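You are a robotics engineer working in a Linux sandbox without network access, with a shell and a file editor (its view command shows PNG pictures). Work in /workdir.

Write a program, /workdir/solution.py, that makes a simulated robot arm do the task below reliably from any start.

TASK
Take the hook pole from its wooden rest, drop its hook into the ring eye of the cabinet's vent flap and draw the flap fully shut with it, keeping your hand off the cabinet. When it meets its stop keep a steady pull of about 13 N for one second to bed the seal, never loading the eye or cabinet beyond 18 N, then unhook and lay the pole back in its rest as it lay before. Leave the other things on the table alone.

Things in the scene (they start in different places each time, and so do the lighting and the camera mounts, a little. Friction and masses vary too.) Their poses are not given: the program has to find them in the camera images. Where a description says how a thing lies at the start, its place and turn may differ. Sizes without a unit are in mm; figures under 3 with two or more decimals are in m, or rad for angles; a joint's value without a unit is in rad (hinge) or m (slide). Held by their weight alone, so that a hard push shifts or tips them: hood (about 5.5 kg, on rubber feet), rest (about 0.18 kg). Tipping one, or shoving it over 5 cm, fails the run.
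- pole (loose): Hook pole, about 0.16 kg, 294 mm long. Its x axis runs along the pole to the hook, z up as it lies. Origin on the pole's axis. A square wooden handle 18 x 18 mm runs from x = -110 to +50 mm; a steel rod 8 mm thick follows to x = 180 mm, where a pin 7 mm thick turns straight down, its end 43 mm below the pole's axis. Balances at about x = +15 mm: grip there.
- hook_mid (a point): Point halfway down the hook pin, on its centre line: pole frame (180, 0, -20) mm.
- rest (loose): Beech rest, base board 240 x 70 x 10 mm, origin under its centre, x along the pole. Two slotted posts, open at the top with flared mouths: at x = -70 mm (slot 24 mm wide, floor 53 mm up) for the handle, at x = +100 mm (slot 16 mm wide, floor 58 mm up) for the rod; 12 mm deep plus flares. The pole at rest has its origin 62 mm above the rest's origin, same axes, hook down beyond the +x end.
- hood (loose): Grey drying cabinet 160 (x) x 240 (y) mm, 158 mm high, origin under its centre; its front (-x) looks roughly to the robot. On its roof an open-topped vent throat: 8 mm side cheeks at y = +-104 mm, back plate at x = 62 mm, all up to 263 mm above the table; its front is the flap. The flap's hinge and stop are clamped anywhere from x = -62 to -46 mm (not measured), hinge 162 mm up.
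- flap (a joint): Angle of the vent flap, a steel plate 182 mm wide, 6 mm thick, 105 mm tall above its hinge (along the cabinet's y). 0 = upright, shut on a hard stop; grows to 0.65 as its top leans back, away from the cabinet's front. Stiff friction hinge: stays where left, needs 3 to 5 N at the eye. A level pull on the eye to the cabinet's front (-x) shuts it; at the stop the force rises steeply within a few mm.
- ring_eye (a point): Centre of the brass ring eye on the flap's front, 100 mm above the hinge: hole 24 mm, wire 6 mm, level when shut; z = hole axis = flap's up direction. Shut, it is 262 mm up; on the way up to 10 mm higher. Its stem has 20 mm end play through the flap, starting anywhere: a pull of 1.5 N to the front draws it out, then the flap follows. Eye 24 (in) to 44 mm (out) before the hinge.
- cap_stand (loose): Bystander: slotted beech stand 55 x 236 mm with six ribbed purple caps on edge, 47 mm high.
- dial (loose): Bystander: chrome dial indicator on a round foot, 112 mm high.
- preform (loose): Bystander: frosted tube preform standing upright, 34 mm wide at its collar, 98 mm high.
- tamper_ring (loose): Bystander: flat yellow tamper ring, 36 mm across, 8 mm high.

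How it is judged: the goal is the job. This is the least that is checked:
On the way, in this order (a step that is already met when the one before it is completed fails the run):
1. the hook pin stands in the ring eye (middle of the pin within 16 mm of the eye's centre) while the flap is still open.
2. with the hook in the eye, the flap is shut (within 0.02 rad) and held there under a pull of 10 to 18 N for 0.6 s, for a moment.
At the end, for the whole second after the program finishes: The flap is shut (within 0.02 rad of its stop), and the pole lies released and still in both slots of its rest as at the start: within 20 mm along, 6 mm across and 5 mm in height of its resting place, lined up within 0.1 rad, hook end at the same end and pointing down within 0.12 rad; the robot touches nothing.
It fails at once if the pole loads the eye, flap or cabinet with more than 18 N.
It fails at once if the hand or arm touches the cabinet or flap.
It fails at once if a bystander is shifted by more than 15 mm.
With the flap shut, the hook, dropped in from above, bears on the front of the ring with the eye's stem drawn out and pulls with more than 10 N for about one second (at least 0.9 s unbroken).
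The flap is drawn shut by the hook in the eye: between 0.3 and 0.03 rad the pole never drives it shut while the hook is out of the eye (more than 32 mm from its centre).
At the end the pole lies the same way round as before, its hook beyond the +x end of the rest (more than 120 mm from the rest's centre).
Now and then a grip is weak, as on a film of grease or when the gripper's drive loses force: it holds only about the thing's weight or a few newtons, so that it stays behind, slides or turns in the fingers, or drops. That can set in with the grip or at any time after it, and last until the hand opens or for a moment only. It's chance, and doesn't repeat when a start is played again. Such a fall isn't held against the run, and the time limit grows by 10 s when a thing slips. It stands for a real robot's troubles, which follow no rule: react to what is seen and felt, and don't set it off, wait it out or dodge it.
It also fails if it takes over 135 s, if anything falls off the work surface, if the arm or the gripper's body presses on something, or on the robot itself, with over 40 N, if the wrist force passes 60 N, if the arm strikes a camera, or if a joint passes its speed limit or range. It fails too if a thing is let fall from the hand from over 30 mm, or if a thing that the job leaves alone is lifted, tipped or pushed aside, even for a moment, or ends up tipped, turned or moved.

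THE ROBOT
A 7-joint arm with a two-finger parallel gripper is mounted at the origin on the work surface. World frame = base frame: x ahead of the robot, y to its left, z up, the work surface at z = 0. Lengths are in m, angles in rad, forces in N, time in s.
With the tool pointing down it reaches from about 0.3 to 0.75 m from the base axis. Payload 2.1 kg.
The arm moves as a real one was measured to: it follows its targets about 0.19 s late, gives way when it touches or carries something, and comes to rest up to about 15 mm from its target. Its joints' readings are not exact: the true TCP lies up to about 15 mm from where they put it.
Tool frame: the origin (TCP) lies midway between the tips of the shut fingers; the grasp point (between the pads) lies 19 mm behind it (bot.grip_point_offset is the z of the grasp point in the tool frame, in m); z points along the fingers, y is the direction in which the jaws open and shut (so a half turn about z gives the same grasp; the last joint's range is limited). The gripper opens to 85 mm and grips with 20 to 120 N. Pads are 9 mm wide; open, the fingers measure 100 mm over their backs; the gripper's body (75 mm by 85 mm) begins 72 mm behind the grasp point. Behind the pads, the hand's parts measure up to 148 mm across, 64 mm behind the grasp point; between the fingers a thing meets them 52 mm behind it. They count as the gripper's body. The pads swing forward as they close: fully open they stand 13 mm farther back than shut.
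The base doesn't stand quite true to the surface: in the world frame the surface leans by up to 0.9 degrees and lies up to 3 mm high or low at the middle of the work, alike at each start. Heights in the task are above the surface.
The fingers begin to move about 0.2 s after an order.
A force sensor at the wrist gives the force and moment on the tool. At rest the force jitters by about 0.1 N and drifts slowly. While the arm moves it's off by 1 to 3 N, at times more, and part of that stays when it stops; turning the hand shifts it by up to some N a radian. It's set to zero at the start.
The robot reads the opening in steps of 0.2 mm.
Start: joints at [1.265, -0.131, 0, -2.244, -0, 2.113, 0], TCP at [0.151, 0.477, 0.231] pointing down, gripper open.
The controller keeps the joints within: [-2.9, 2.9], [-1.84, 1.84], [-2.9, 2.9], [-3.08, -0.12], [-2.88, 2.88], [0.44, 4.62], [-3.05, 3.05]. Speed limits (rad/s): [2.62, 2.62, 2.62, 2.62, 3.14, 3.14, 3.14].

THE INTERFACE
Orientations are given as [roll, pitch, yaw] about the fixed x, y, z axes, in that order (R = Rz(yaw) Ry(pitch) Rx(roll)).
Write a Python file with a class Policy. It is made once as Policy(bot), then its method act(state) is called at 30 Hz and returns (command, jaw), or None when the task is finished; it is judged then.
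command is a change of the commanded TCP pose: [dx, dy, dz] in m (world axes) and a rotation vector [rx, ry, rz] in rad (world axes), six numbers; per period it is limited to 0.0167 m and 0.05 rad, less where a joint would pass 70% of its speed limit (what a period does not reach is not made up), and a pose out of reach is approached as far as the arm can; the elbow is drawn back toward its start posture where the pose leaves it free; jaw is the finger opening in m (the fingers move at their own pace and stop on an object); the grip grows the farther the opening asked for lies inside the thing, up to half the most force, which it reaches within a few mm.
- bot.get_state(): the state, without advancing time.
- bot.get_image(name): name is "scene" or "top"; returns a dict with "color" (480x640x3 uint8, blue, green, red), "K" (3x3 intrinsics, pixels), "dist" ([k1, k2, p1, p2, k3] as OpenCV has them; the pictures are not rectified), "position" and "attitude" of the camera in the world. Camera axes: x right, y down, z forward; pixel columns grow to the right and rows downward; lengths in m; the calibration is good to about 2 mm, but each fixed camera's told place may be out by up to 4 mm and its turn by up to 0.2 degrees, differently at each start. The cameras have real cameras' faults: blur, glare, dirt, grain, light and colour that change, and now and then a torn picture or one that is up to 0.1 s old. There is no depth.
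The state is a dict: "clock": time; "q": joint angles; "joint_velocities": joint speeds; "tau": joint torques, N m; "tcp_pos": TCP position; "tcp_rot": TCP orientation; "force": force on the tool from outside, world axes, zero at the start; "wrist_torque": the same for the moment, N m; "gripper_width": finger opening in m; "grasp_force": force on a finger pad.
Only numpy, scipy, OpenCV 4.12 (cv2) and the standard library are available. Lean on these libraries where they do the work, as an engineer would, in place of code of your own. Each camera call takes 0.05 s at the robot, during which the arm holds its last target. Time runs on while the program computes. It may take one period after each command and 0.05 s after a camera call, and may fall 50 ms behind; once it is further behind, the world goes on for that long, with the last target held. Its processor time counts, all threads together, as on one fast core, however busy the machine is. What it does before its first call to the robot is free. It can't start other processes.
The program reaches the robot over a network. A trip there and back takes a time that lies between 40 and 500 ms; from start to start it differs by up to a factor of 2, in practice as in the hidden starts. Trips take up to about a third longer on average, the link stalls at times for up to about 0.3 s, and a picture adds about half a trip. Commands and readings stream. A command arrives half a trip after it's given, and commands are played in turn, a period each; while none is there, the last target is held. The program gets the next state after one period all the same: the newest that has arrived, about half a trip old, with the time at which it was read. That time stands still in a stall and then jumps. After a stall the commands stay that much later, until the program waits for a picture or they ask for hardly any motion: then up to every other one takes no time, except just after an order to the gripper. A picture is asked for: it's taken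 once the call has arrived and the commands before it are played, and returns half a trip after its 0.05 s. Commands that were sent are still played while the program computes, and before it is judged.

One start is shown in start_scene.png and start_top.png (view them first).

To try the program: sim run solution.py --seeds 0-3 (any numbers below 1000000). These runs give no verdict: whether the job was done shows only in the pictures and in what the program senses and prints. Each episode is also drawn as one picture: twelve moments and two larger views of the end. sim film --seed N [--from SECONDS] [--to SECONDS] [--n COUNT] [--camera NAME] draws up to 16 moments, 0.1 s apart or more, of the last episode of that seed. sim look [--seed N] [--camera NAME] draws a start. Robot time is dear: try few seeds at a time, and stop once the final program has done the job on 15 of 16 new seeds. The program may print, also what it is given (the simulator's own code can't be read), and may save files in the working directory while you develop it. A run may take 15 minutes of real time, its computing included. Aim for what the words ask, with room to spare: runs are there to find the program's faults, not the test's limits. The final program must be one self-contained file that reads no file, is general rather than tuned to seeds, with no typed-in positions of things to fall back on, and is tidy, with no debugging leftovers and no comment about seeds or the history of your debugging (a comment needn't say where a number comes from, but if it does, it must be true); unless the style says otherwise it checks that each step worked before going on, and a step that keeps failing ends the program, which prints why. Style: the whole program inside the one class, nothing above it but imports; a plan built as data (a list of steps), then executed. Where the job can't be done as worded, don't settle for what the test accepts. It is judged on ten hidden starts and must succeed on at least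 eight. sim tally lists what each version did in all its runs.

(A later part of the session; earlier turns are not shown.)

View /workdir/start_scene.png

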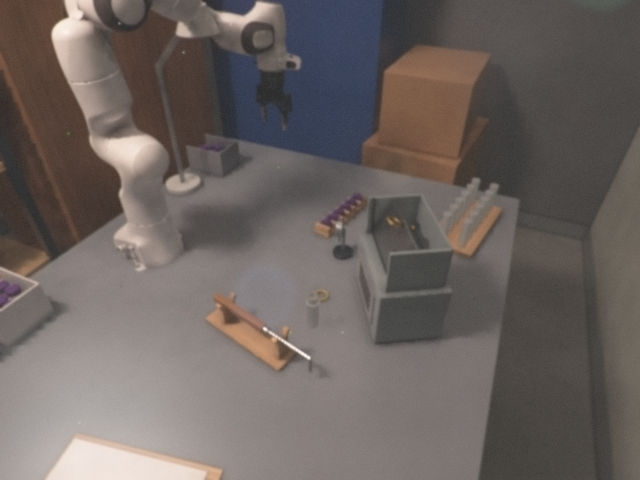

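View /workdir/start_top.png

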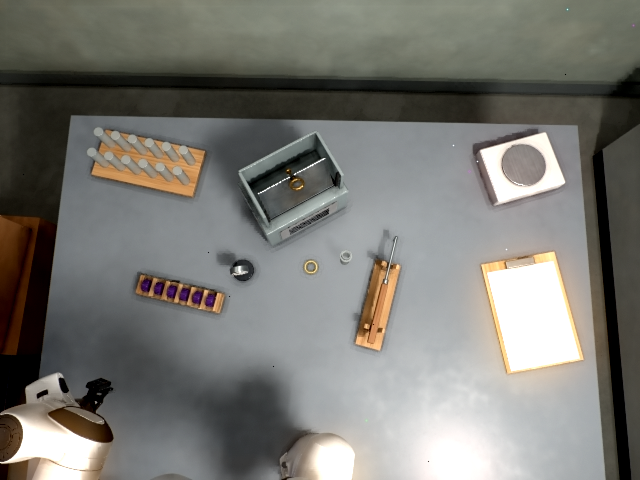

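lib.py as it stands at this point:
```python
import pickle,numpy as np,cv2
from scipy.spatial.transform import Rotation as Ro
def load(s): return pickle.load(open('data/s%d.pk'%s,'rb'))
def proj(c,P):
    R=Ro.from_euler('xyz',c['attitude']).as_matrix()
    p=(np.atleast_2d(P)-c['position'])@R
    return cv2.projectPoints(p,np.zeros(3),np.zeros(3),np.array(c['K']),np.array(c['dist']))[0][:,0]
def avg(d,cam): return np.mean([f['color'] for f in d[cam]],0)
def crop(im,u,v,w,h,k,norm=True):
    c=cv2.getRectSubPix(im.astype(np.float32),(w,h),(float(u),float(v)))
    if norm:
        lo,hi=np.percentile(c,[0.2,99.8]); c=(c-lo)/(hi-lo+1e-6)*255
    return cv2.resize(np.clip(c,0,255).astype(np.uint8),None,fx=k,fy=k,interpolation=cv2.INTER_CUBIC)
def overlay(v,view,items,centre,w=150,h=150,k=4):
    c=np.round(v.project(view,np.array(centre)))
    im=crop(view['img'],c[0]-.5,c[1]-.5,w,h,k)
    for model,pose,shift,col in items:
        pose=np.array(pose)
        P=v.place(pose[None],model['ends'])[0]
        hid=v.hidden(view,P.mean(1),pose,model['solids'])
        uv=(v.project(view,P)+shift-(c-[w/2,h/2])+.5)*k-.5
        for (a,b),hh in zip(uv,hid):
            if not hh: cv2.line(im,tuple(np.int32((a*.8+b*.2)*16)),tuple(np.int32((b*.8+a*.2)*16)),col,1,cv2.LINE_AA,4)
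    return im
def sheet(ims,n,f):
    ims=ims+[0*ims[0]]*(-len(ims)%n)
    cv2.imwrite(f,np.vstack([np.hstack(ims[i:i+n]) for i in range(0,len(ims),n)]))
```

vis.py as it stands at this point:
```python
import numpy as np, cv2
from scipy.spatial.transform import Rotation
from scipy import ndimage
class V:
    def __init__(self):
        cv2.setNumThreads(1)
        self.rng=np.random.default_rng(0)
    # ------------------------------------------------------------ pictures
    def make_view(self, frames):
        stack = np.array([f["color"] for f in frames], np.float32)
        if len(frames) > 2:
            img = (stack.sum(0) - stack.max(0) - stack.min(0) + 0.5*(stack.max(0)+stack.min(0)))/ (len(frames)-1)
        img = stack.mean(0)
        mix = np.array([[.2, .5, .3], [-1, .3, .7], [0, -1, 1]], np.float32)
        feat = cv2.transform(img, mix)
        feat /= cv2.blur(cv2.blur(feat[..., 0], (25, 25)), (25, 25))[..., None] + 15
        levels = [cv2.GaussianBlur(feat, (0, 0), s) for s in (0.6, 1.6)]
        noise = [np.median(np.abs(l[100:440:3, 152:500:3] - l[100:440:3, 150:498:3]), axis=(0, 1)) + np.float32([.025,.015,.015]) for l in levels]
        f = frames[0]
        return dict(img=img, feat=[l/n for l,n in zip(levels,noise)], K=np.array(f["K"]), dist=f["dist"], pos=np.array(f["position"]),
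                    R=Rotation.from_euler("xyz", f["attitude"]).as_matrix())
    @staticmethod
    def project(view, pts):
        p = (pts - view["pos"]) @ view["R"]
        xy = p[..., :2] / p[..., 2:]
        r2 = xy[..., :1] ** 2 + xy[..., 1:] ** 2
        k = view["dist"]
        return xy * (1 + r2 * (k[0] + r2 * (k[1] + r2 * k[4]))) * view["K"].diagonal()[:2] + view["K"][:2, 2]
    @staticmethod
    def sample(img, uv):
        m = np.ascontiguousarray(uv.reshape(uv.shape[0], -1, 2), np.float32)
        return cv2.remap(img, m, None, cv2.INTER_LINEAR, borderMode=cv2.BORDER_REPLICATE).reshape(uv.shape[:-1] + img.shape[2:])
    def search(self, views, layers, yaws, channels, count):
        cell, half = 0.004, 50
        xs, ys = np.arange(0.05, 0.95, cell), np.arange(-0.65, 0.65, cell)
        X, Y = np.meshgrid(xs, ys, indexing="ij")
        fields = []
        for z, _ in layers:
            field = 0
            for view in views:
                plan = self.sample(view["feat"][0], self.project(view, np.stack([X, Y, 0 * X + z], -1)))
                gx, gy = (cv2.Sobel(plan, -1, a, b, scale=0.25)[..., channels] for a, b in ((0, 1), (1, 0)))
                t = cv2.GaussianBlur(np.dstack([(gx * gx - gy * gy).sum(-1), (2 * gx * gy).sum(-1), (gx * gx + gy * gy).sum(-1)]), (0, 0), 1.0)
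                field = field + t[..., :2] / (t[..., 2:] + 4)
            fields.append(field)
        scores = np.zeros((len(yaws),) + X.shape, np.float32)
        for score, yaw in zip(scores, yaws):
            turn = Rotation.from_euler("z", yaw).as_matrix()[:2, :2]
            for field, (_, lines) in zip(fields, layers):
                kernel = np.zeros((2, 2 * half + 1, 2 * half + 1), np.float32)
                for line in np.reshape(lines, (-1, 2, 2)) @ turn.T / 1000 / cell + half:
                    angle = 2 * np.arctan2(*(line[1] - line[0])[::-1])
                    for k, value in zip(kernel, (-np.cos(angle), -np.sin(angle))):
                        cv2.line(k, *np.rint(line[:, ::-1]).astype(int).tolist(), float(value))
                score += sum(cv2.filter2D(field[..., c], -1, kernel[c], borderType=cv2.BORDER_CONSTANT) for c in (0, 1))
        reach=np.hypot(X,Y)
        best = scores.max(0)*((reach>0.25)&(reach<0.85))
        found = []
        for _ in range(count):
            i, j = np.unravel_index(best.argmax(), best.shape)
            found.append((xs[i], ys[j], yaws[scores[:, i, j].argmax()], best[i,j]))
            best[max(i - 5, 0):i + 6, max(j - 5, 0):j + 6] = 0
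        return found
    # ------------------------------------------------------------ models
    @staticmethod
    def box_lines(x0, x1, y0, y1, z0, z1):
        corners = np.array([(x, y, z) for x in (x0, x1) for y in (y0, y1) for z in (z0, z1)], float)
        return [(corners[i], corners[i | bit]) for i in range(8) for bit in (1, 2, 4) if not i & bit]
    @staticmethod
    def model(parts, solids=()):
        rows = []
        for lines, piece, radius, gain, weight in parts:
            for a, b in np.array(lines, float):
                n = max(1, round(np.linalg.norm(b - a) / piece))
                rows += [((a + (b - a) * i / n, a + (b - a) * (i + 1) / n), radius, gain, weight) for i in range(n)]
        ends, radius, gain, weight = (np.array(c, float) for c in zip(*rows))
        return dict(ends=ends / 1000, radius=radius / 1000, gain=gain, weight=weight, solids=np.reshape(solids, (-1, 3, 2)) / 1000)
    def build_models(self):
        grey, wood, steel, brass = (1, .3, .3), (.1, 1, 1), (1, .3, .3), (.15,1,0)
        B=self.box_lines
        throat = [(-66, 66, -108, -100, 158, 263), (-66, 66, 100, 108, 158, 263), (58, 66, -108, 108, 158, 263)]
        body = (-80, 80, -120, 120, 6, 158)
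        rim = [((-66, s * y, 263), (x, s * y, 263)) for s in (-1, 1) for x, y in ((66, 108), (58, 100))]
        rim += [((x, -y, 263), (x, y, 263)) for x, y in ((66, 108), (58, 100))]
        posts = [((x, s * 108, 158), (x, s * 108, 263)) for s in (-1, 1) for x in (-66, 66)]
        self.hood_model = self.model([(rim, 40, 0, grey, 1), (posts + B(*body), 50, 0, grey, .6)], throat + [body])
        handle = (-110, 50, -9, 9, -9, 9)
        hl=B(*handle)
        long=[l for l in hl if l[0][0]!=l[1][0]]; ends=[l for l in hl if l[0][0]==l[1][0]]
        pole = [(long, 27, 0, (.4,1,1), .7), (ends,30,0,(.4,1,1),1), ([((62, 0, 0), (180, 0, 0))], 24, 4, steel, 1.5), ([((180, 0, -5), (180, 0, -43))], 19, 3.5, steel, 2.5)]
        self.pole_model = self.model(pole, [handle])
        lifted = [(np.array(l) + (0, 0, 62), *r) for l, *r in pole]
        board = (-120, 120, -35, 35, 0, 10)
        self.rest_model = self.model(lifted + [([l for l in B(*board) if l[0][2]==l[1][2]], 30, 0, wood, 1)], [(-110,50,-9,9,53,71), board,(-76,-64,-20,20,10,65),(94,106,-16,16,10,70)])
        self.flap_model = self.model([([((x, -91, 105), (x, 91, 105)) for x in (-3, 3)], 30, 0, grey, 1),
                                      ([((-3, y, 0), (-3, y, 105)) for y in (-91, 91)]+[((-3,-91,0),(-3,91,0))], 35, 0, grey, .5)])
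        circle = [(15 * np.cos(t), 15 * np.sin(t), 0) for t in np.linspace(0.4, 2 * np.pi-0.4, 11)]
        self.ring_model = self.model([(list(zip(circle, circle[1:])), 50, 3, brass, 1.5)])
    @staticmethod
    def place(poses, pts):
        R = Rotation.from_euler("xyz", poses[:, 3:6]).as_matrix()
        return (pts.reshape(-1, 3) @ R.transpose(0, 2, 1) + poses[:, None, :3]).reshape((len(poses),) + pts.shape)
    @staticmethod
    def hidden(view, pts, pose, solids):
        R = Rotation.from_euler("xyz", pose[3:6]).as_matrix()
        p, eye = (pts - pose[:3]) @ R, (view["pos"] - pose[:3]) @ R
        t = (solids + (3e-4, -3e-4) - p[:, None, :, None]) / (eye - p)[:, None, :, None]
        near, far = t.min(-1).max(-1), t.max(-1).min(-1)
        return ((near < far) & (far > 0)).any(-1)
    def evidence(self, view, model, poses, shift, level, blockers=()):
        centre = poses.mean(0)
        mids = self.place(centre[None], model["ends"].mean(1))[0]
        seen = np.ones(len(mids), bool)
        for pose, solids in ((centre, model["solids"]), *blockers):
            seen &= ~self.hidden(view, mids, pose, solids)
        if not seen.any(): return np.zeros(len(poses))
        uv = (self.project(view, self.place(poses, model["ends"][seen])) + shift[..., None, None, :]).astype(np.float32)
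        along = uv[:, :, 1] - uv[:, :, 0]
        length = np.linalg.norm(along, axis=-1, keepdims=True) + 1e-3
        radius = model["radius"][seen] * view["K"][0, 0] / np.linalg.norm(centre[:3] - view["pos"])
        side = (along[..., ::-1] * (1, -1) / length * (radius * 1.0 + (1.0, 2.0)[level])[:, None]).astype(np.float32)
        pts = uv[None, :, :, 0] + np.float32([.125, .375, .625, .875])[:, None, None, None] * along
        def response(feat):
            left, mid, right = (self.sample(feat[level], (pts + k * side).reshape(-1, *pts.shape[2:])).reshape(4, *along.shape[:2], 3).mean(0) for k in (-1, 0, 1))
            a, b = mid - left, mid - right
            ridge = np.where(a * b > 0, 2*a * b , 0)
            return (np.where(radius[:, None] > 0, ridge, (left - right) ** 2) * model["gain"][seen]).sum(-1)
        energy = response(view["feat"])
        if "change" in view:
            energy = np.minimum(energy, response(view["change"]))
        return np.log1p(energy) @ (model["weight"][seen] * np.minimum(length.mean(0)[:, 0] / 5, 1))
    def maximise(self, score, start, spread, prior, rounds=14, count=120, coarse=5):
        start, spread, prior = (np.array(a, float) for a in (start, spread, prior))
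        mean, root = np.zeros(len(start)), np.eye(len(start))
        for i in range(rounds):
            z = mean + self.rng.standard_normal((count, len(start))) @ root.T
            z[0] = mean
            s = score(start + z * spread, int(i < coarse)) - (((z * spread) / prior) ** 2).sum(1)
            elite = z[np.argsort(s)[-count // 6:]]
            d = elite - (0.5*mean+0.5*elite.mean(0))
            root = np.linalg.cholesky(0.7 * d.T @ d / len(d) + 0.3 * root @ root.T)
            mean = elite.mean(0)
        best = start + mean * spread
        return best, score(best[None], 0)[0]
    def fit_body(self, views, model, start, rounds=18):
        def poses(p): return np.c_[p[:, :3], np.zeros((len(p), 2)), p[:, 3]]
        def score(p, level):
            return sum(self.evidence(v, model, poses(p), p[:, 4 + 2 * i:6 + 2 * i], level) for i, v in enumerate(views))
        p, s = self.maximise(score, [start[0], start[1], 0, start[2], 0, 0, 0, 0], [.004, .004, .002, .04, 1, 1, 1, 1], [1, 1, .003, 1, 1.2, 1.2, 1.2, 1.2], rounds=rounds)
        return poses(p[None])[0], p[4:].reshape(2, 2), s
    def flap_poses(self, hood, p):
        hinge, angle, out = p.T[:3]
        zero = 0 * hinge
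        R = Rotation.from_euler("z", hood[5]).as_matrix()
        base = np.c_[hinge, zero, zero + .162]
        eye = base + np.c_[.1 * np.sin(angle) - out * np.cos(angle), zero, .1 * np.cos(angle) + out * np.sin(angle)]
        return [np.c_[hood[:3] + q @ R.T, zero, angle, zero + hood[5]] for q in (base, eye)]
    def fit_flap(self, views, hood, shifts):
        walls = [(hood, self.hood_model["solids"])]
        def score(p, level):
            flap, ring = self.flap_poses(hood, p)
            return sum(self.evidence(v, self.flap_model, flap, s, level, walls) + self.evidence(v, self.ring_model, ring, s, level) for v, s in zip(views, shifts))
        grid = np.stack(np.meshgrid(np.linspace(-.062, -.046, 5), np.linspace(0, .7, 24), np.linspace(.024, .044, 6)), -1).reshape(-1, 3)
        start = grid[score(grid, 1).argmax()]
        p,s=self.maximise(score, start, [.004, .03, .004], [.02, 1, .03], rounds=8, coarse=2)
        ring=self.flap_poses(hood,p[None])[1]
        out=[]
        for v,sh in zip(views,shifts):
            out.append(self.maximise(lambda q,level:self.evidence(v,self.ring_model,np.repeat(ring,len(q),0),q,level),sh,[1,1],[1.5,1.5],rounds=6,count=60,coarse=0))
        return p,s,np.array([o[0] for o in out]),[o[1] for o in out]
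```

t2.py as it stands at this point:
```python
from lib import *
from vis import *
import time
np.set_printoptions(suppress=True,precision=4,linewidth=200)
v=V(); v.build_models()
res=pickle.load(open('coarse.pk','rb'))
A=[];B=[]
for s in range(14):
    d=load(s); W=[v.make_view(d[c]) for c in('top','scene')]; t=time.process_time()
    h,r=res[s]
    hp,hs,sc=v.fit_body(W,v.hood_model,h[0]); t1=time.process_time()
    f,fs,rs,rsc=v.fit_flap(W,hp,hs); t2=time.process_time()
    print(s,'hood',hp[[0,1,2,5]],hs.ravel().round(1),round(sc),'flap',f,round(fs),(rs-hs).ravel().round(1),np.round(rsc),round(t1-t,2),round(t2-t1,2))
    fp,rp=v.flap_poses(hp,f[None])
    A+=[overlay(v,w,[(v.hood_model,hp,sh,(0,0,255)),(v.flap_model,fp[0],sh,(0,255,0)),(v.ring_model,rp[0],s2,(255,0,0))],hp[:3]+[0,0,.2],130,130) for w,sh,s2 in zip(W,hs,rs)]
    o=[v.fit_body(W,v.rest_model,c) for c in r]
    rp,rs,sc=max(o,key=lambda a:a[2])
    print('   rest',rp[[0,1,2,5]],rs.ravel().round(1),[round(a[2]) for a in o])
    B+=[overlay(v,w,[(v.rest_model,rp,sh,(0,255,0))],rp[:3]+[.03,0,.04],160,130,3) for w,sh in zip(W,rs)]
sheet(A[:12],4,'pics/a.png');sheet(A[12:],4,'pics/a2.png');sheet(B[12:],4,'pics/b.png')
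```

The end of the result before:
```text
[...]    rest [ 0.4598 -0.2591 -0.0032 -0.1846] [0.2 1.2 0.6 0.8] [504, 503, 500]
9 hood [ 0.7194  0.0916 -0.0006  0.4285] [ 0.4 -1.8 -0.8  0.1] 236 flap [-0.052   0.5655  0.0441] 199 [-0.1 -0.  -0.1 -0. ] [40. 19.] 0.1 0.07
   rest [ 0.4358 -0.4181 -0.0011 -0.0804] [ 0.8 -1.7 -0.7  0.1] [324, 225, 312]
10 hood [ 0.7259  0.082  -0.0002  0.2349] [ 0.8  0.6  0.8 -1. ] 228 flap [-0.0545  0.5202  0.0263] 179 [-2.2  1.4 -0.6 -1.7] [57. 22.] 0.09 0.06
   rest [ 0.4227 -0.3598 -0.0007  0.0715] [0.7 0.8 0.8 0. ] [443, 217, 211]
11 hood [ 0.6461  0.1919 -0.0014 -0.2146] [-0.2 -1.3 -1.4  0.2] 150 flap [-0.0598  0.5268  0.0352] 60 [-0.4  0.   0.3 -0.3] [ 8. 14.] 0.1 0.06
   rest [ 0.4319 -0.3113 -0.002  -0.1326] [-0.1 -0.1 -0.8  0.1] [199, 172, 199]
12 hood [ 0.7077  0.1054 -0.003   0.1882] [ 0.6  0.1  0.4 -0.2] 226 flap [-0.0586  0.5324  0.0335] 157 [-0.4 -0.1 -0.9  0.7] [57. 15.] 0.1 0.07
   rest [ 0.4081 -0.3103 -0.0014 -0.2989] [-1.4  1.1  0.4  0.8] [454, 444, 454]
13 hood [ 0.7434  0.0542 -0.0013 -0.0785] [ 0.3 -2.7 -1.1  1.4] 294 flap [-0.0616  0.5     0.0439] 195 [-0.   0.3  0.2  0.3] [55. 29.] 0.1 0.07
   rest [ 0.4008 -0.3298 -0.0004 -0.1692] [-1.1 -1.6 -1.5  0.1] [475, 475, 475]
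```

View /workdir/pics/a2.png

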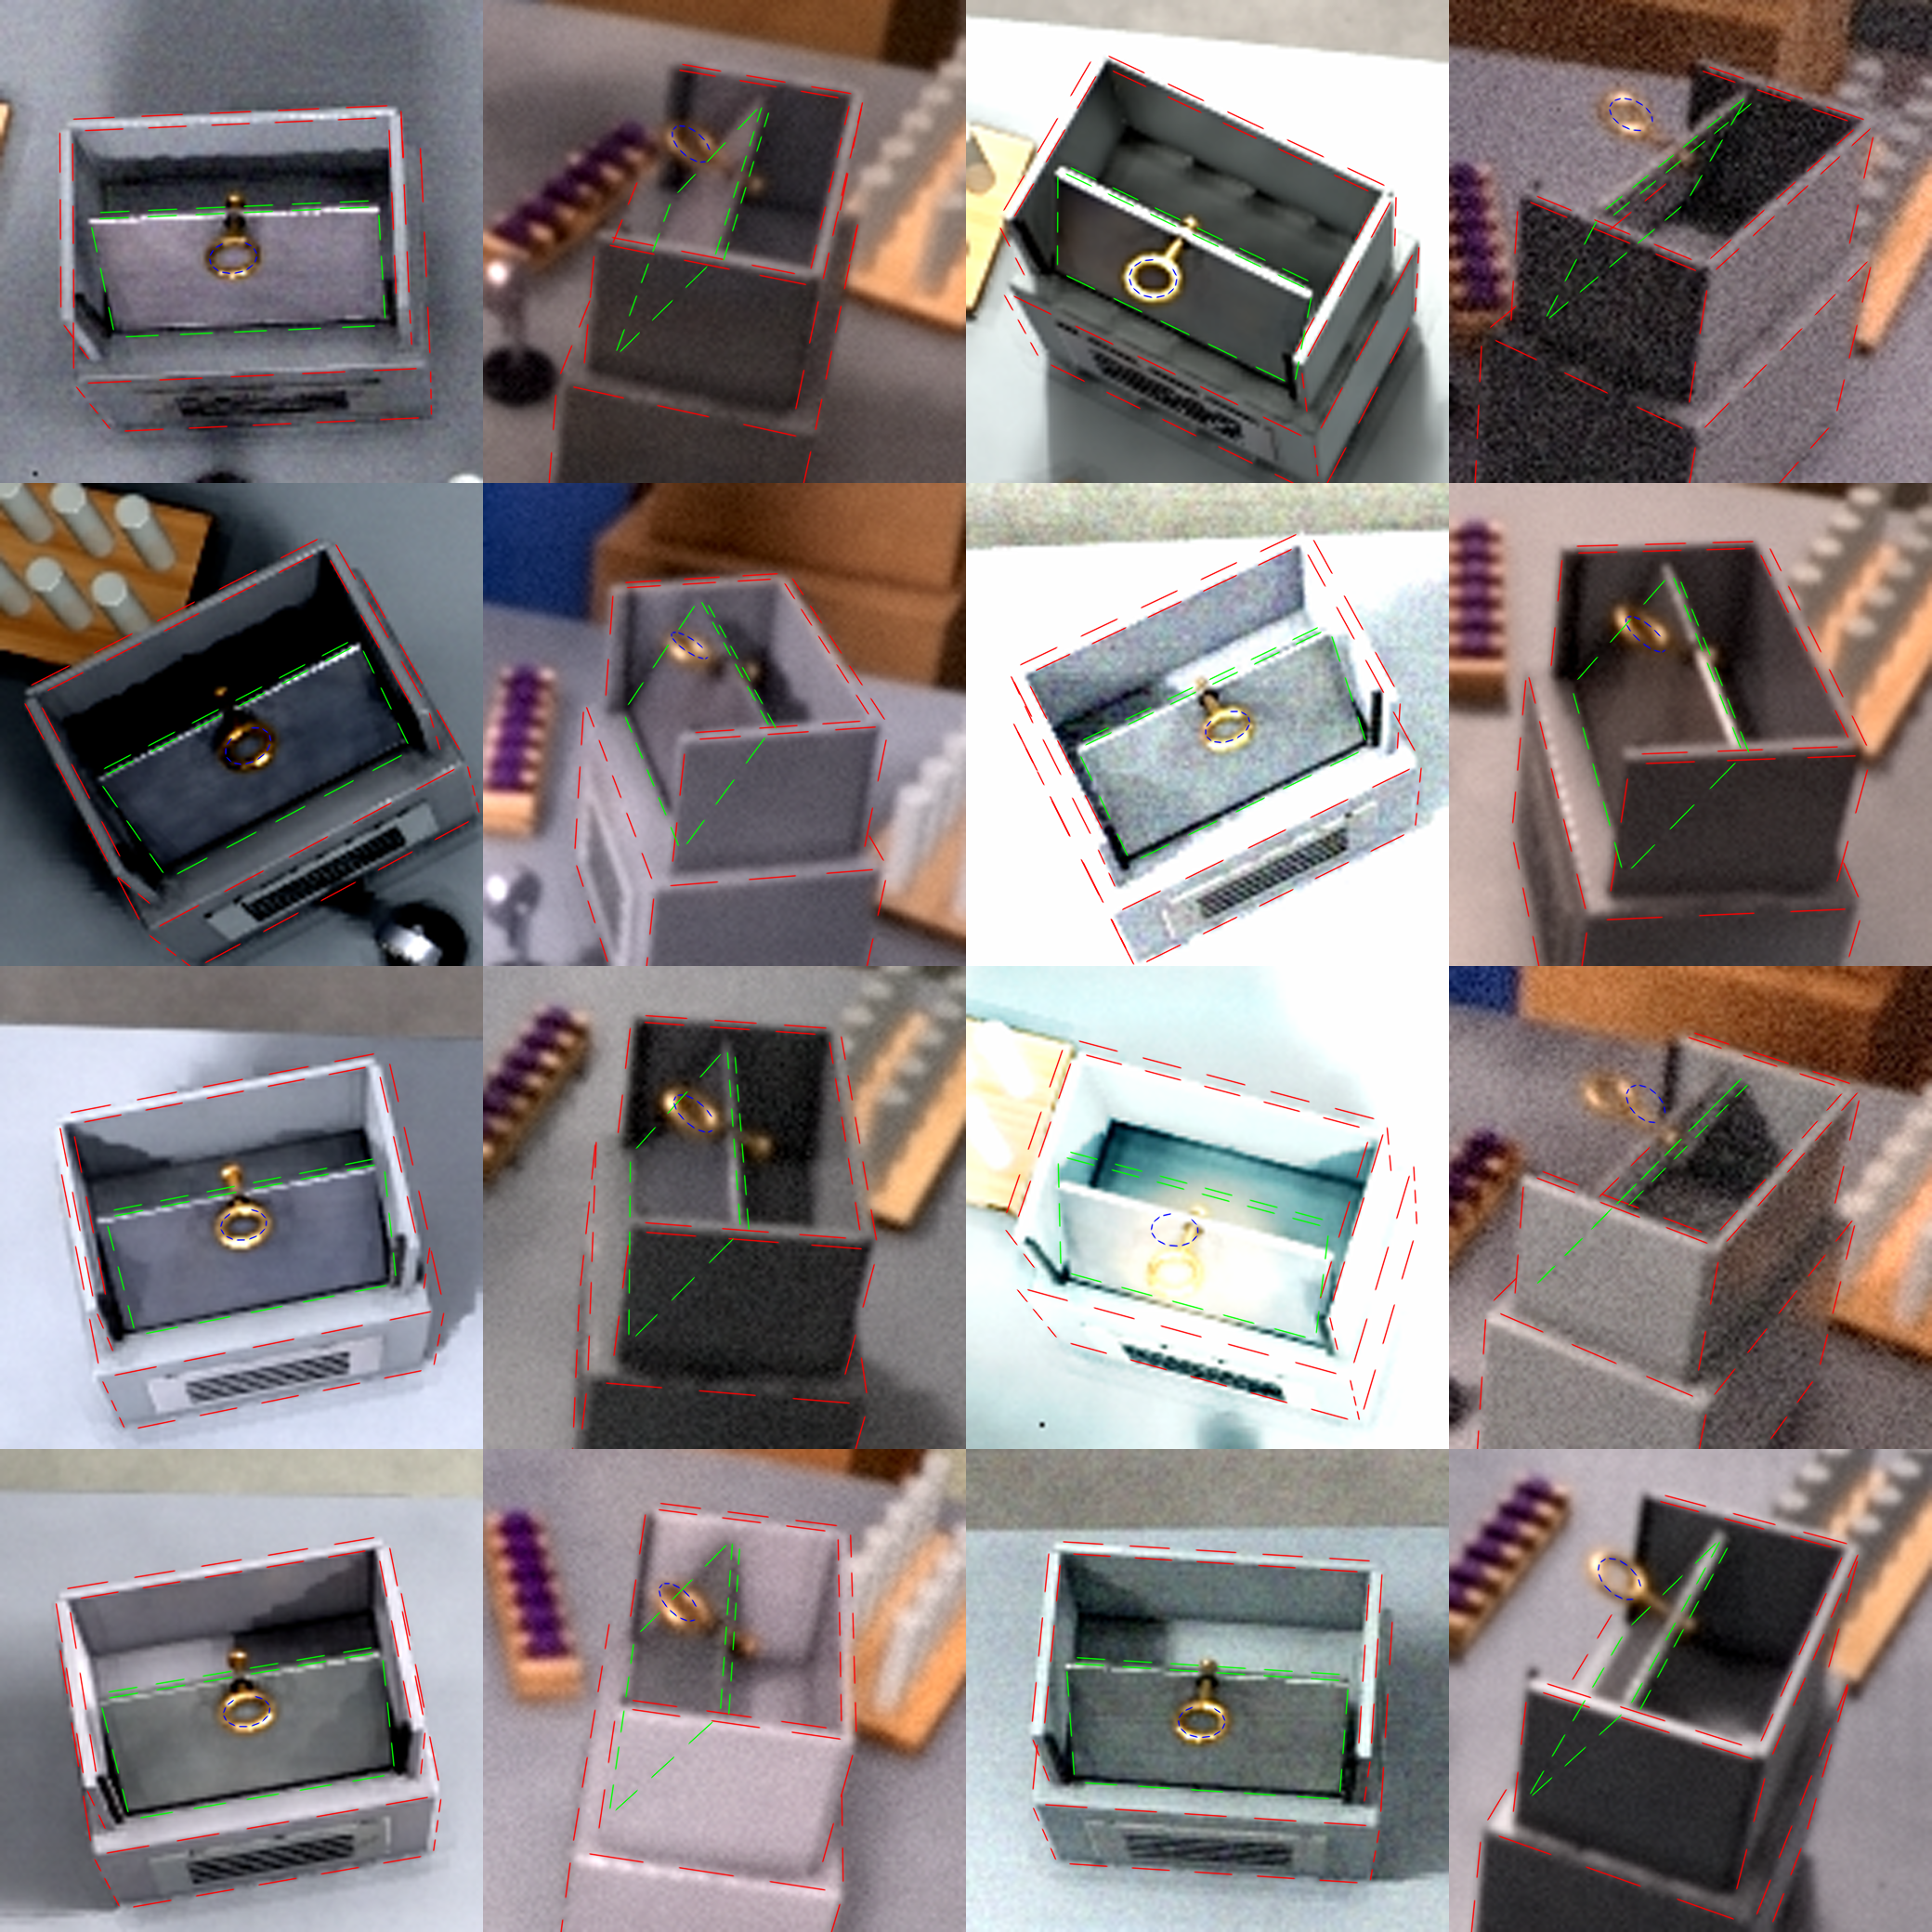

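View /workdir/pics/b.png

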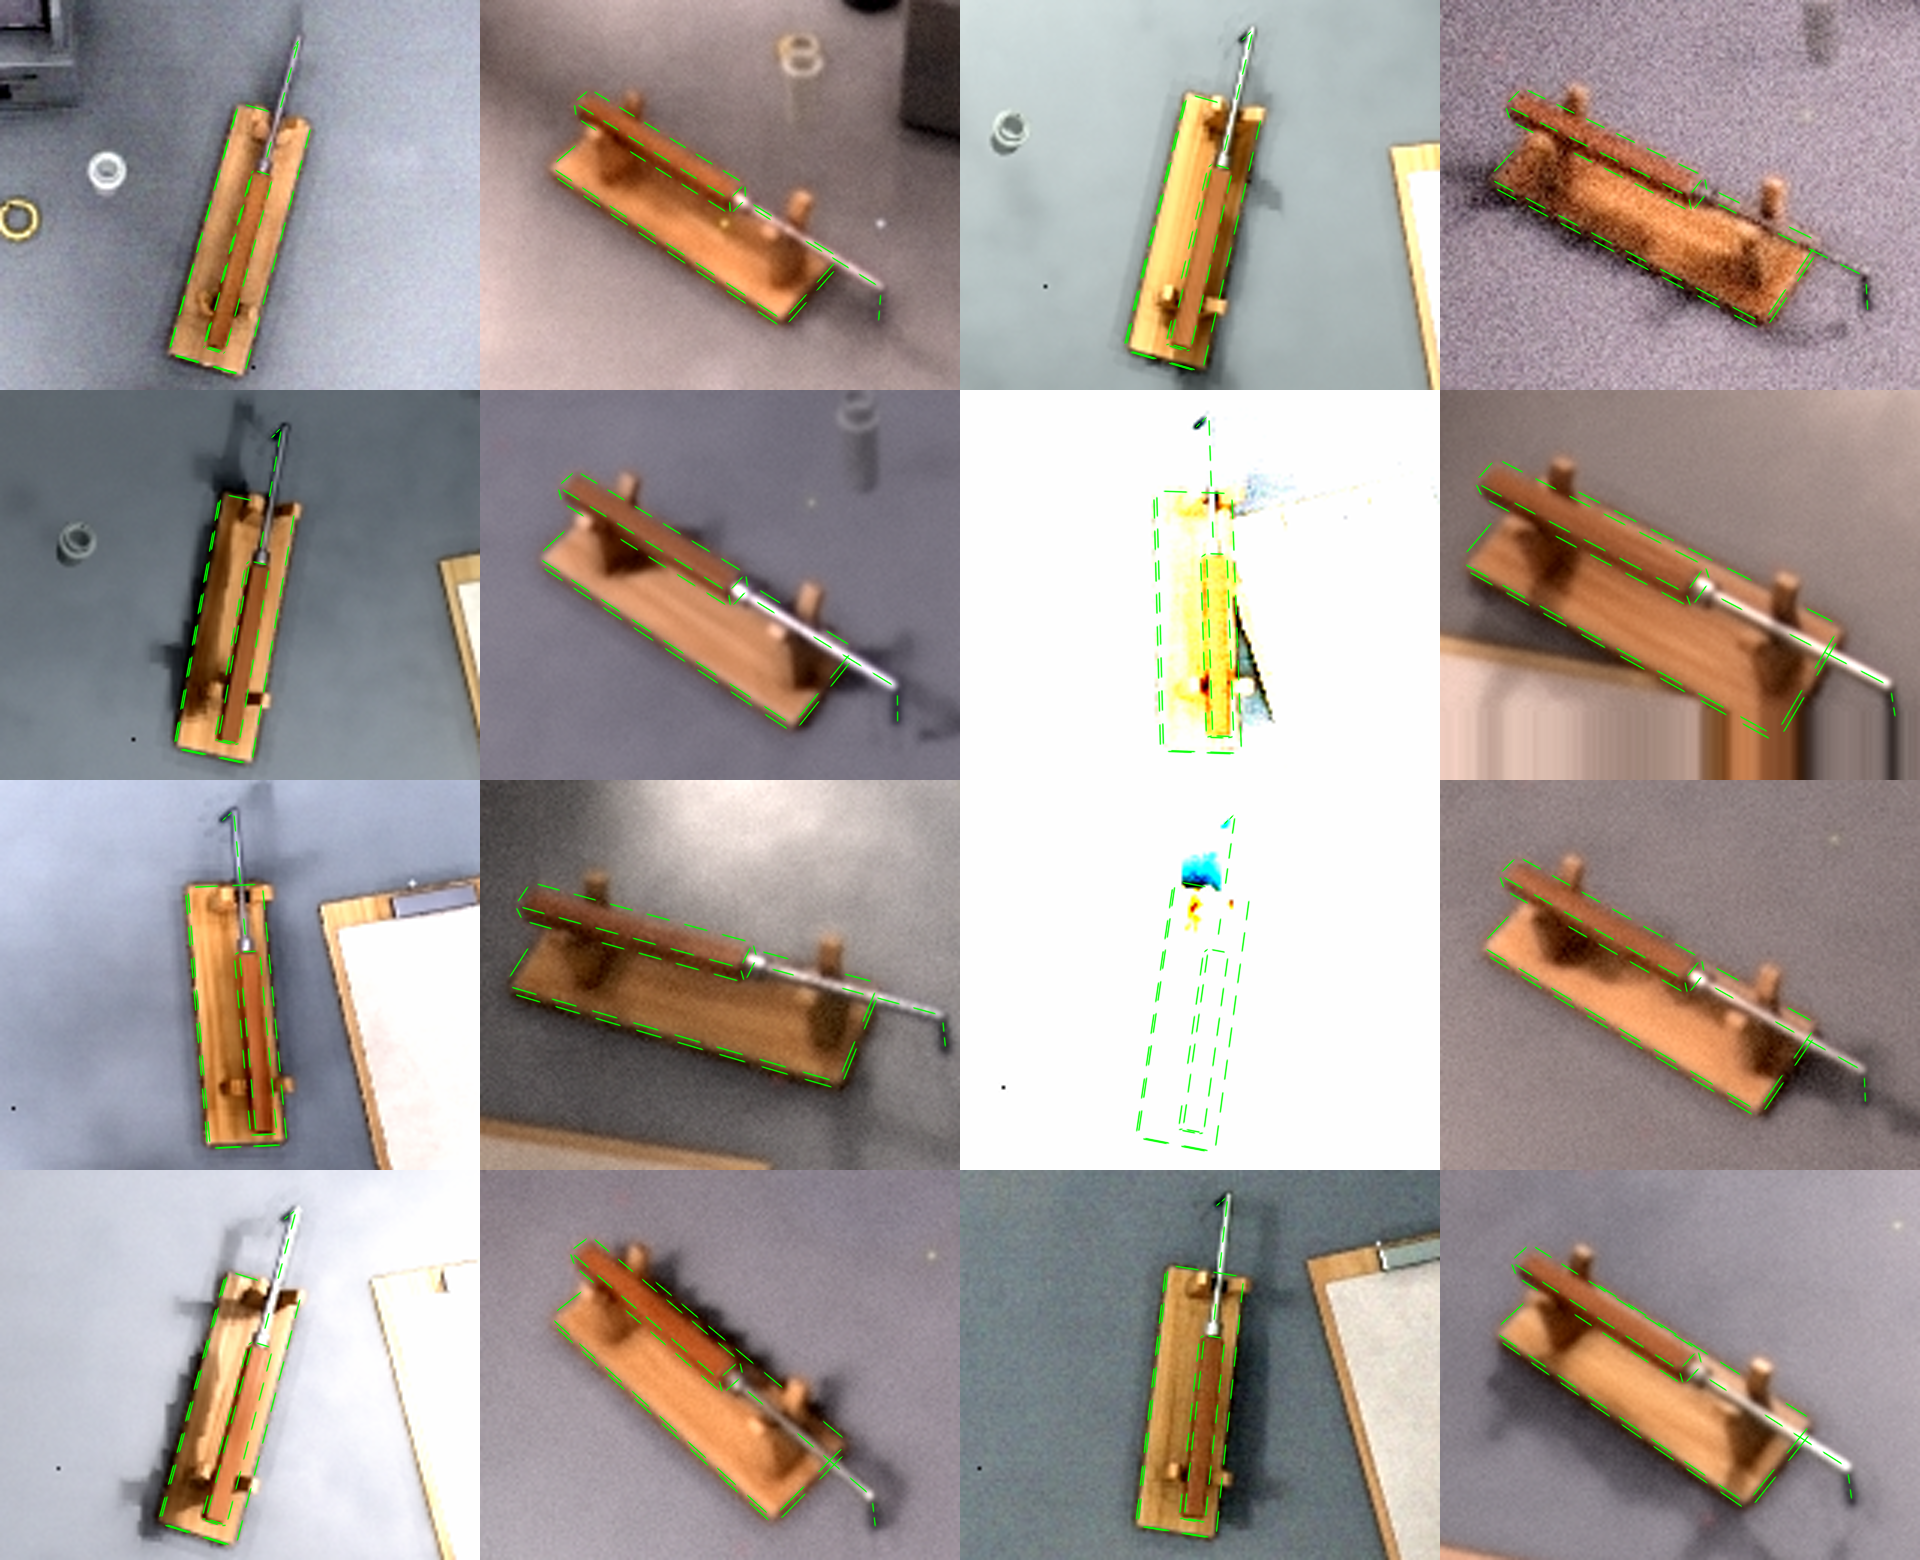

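```bash
cd /workdir; python3 - <<'E'
s=open('vis.py').read()
s=s.replace('''        feat /= cv2.blur(cv2.blur(feat[..., 0], (25, 25)), (25, 25))[..., None] + 15
''','''        light = cv2.blur(cv2.blur(feat[..., 0], (25, 25)), (25, 25))[..., None]
        feat /= np.minimum(light + 15, 1.5 * (255 - light) + 50)
''')
open('vis.py','w').write(s)
E
cat > t3.py <<'E'
from lib import *
from vis import *
np.set_printoptions(suppress=True,precision=1,linewidth=200)
v=V(); v.build_models()
res=pickle.load(open('coarse.pk','rb'))
D=[]
for s in range(14):
    d=load(s); W=[v.make_view(d[c]) for c in('top','scene')]
    o=[v.fit_body(W,v.hood_model,res[s][0][0],rounds=25) for _ in range(5)]
    print(s,[round(a[2]) for a in o]); hp,hs,_=max(o,key=lambda a:a[2]); D.append((W,hp,hs))
def scan(name,f,vals,rad=0):
    out=[]
    for x in vals:
        m=v.model([(f(x),40,rad,(1,.3,.3),1)],v.hood_model['solids']*1000*0.97)
        out.append([sum(v.evidence(W[i],m,hp[None],hs[i],0)[0] for W,hp,hs in D) for i in(0,1)])
    print(name,list(vals)); print(np.array(out).T.round())
scan('cheek front',lambda x:[((x,-108,170),(x,-108,260)),((x,108,170),(x,108,260))],range(-74,-54,2))
scan('rim back',lambda x:[((x,-90,263),(x,90,263))],range(52,74,2))
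scan('rim side',lambda y:[((-50,y,263),(50,y,263)),((-50,-y,263),(50,-y,263))],range(94,116,2))
scan('base',lambda z:[((-80,-110,z),(-80,110,z)),((-70,-120,z),(70,-120,z))],range(-6,18,2))
scan('roof',lambda z:[((-80,-110,z),(-80,110,z)),((-70,-120,z),(70,-120,z))],range(146,170,2))
E
python3 t3.py
```

```text
0 [269, 269, 269, 269, 269]
1 [243, 243, 243, 243, 243]
2 [303, 298, 304, 298, 296]
3 [266, 265, 265, 261, 266]
4 [255, 255, 256, 256, 256]
5 [258, 258, 260, 258, 260]
6 [257, 257, 257, 257, 257]
7 [266, 266, 266, 266, 266]
8 [271, 263, 269, 273, 263]
9 [306, 306, 305, 305, 306]
10 [238, 238, 238, 238, 238]
11 [241, 241, 246, 240, 237]
12 [212, 212, 212, 213, 212]
13 [284, 283, 284, 290, 286]
cheek front [-74, -72, -70, -68, -66, -64, -62, -60, -58, -56]
[[120. 130. 156. 174. 178. 180. 185. 162. 148. 132.]
 [ 72.  91. 105. 126. 135. 123.  54.  28.  11.   6.]]
rim back [52, 54, 56, 58, 60, 62, 64, 66, 68, 70, 72]
[[ 40. 101. 204. 264. 248. 174. 186. 195. 160. 108.  81.]
 [ 80. 139. 195. 223. 198. 133. 173. 181. 151. 109.  78.]]
rim side [94, 96, 98, 100, 102, 104, 106, 108, 110, 112, 114]
[[129. 183. 264. 289. 253. 121. 197. 223. 192. 133.  92.]
 [142. 156. 172. 211. 208. 210. 221. 209. 174. 130. 101.]]
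base [-6, -4, -2, 0, 2, 4, 6, 8, 10, 12, 14, 16]
[[250. 269. 288. 303. 314. 320. 320. 315. 304. 294. 282. 276.]
 [112. 120. 131. 139. 148. 167. 186. 177. 140. 114. 122. 147.]]
roof [146, 148, 150, 152, 154, 156, 158, 160, 162, 164, 166, 168]
[[382. 402. 418. 429. 437. 442. 444. 441. 432. 414. 388. 352.]
 [ 99. 118. 159. 181. 211. 238. 241. 213. 180. 171. 171. 186.]]
```

```bash
cd /workdir; python3 - <<'E'
s=open('vis.py').read()
s=s[:s.index("    def flap_poses")]+'''    def ring_evidence(self, view, poses, shift, level):
        turn = np.linspace(0.5, 2 * np.pi - 0.5, 14)
        uv = self.project(view, self.place(poses, .015 * np.c_[np.cos(turn), np.sin(turn), 0 * turn])) + shift[..., None, :]
        normal = np.gradient(uv, axis=1)[..., ::-1] * (1, -1)
        normal *= np.sign((normal * (uv - uv.mean(1, keepdims=True))).sum(-1, keepdims=True)) / (np.linalg.norm(normal, axis=-1, keepdims=True) + 1e-6)
        wire, outside, inside = (self.sample(view["feat"][level], uv + k * normal) for k in (0, 3.5, -3.0))
        return (np.arcsinh(wire - outside)[..., :2] @ (.6, 2.) + np.arcsinh(wire - inside)[..., :2] @ (.6, .6)).sum(1)
    def flap_poses(self, hood, p):
        hinge, angle, out = p.T[:3]
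        hood = np.broadcast_to(hood, (len(p), 6))
        ahead = np.c_[np.cos(hood[:, 5]), np.sin(hood[:, 5]), 0 * hinge]
        places = ((hinge, .162 + 0 * hinge), (hinge + .1 * np.sin(angle) - out * np.cos(angle), .162 + .1 * np.cos(angle) + out * np.sin(angle)))
        return [np.c_[hood[:, :3] + ahead * x[:, None] + np.outer(z, (0, 0, 1)), 0 * hinge, angle, hood[:, 5]] for x, z in places]
    def fit_flap(self, views, hood, shifts):
        walls = [(hood, self.hood_model["solids"])]
        def score(p, level):
            flap, ring = self.flap_poses(hood, p)
            return sum(self.evidence(v, self.flap_model, flap, s, level, walls) + self.ring_evidence(v, ring, s, level) for v, s in zip(views, shifts))
        grid = np.stack(np.meshgrid(np.linspace(-.062, -.046, 5), np.linspace(0, .7, 24), np.linspace(.024, .044, 6)), -1).reshape(-1, 3)
        start = grid[score(grid, 1).argmax()]
        def joint(p, level):
            hoods = hood + np.c_[np.zeros((len(p), 5)), p[:, 3]]
            flap, ring = self.flap_poses(hoods, p)
            return sum(self.evidence(v, self.hood_model, hoods, s, level) + self.evidence(v, self.flap_model, flap, s, level, walls) + self.ring_evidence(v, ring, s, level)
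                       for v, s in zip(views, (p[:, 4:6], p[:, 6:8])))
        p, s = self.maximise(joint, np.r_[start, 0, shifts.ravel()], [.003, .025, .003, .015, 1, 1, 1, 1], [.02, 1, .03, 1, 2, 2, 2, 2], rounds=18, coarse=3)
        hood[5] += p[3]; shifts[:] = p[4:].reshape(2, 2); p = p[:3]
        ring=self.flap_poses(hood,p[None])[1]
        out=[]
        for v,sh in zip(views,shifts):
            out.append(self.maximise(lambda q,level:self.ring_evidence(v,np.repeat(ring,len(q),0),q,level),sh,[1,1],[.7,.7],rounds=6,count=60,coarse=0))
        return p,s,np.array([o[0] for o in out]),[o[1] for o in out]
'''
open('vis.py','w').write(s)
s=open('t2.py').read()
s=s[:s.index("    o=[v.fit")]+"sheet(A,6,'pics/a.png')\n"
s=s.replace("hp[:3]+[0,0,.2],130,130","rp[0,:3]+[.01,0,0],60,60,5")
open('t2.py','w').write(s)
E
python3 t2.py
```

View /workdir/pics/a.png

```text
0 hood [ 0.6731  0.0894 -0.0005 -0.4253] [ 0.3 -1.3 -1.  -0.3] 269 flap [-0.05    0.5127  0.0455] 611 [ 0.2 -0.2  0.2 -1.1] [160.  82.] 0.14 0.29
1 hood [ 0.6327  0.2377 -0.0036  0.681 ] [-2.6  2.2 -0.2  1.1] 243 flap [-0.0508  0.4825  0.0358] 673 [-0.2  0.1 -0.   0.1] [190.  95.] 0.14 0.28
2 hood [ 0.6128  0.1104  0.0002 -0.0545] [ 0.1 -1.7 -0.7  0.2] 303 flap [-0.0574  0.4699  0.042 ] 817 [-0.   0.3  0.5 -0. ] [228. 144.] 0.14 0.3
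3 hood [ 0.6992  0.1146 -0.003   0.474 ] [ 0.7 -0.2 -0.4 -0.8] 265 flap [-0.0614  0.5129  0.0384] 779 [-0.1 -0.   0.2  0. ] [225. 137.] 0.15 0.32
4 hood [ 0.7135  0.0137 -0.0003 -0.4422] [-0.1 -0.2 -0.9  0. ] 256 flap [-0.0532  0.5636  0.0364] 653 [ 0.  -0.   0.  -0.2] [182. 120.] 0.17 0.33
5 hood [ 0.6999  0.0482 -0.0042  0.0141] [-0.3 -0.4  0.  -0.6] 258 flap [-0.0615  0.4564  0.0338] 673 [ 0.2 -0.   0.  -0.4] [192. 118.] 0.16 0.32
6 hood [ 0.671   0.1331 -0.0014  0.0579] [-0.4  0.5  0.6 -0.9] 255 flap [-0.0419  0.4588  0.0373] 588 [ 0.1  0.  -0.1 -0.1] [108. 110.] 0.15 0.31
7 hood [ 0.7044  0.1678 -0.0017 -0.3784] [-0.  -0.6  0.8 -1.1] 266 flap [-0.0532  0.3382  0.0453] 672 [0.1 0.2 0.7 0.3] [198. 102.] 0.17 0.32
8 hood [ 0.6192  0.2644 -0.0015  0.5409] [0.5 1.  0.3 0.7] 273 flap [-0.0487  0.4657  0.0327] 676 [-0.  -0.1 -0.1 -0.5] [161.  98.] 0.16 0.33
9 hood [ 0.7202  0.0914 -0.0014  0.4246] [ 0.2 -1.4 -1.1 -0.5] 305 flap [-0.0512  0.5547  0.044 ] 724 [-0.  -0.1 -0.5 -0.6] [166. 115.] 0.16 0.33
10 hood [ 0.7263  0.0869 -0.0023  0.2258] [ 0.2  0.8  1.  -1.6] 238 flap [-0.0549  0.5142  0.0297] 684 [ 0.  -0.   0.1 -0. ] [202. 129.] 0.15 0.32
11 hood [ 0.6417  0.188  -0.0018 -0.2107] [ 0.5  2.1 -0.6  1.2] 237 flap [-0.0486  0.2777  0.0428] 539 [ 0.3  0.1  0.1 -0.2] [100. 108.] 0.17 0.32
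12 hood [ 0.7079  0.1059 -0.0034  0.1868] [ 0.7 -0.1  0.1  0.2] 213 flap [-0.0585  0.5243  0.0327] 578 [-0.1 -0.1 -0.4  0.3] [190.  99.] 0.15 0.3
13 hood [ 0.7454  0.0534  0.0013 -0.0812] [-0.1 -1.7 -1.7  0.9] 282 flap [-0.0611  0.5005  0.0463] 690 [-0.1 -0.   0.1 -0.1] [188. 111.] 0.16 0.31
```

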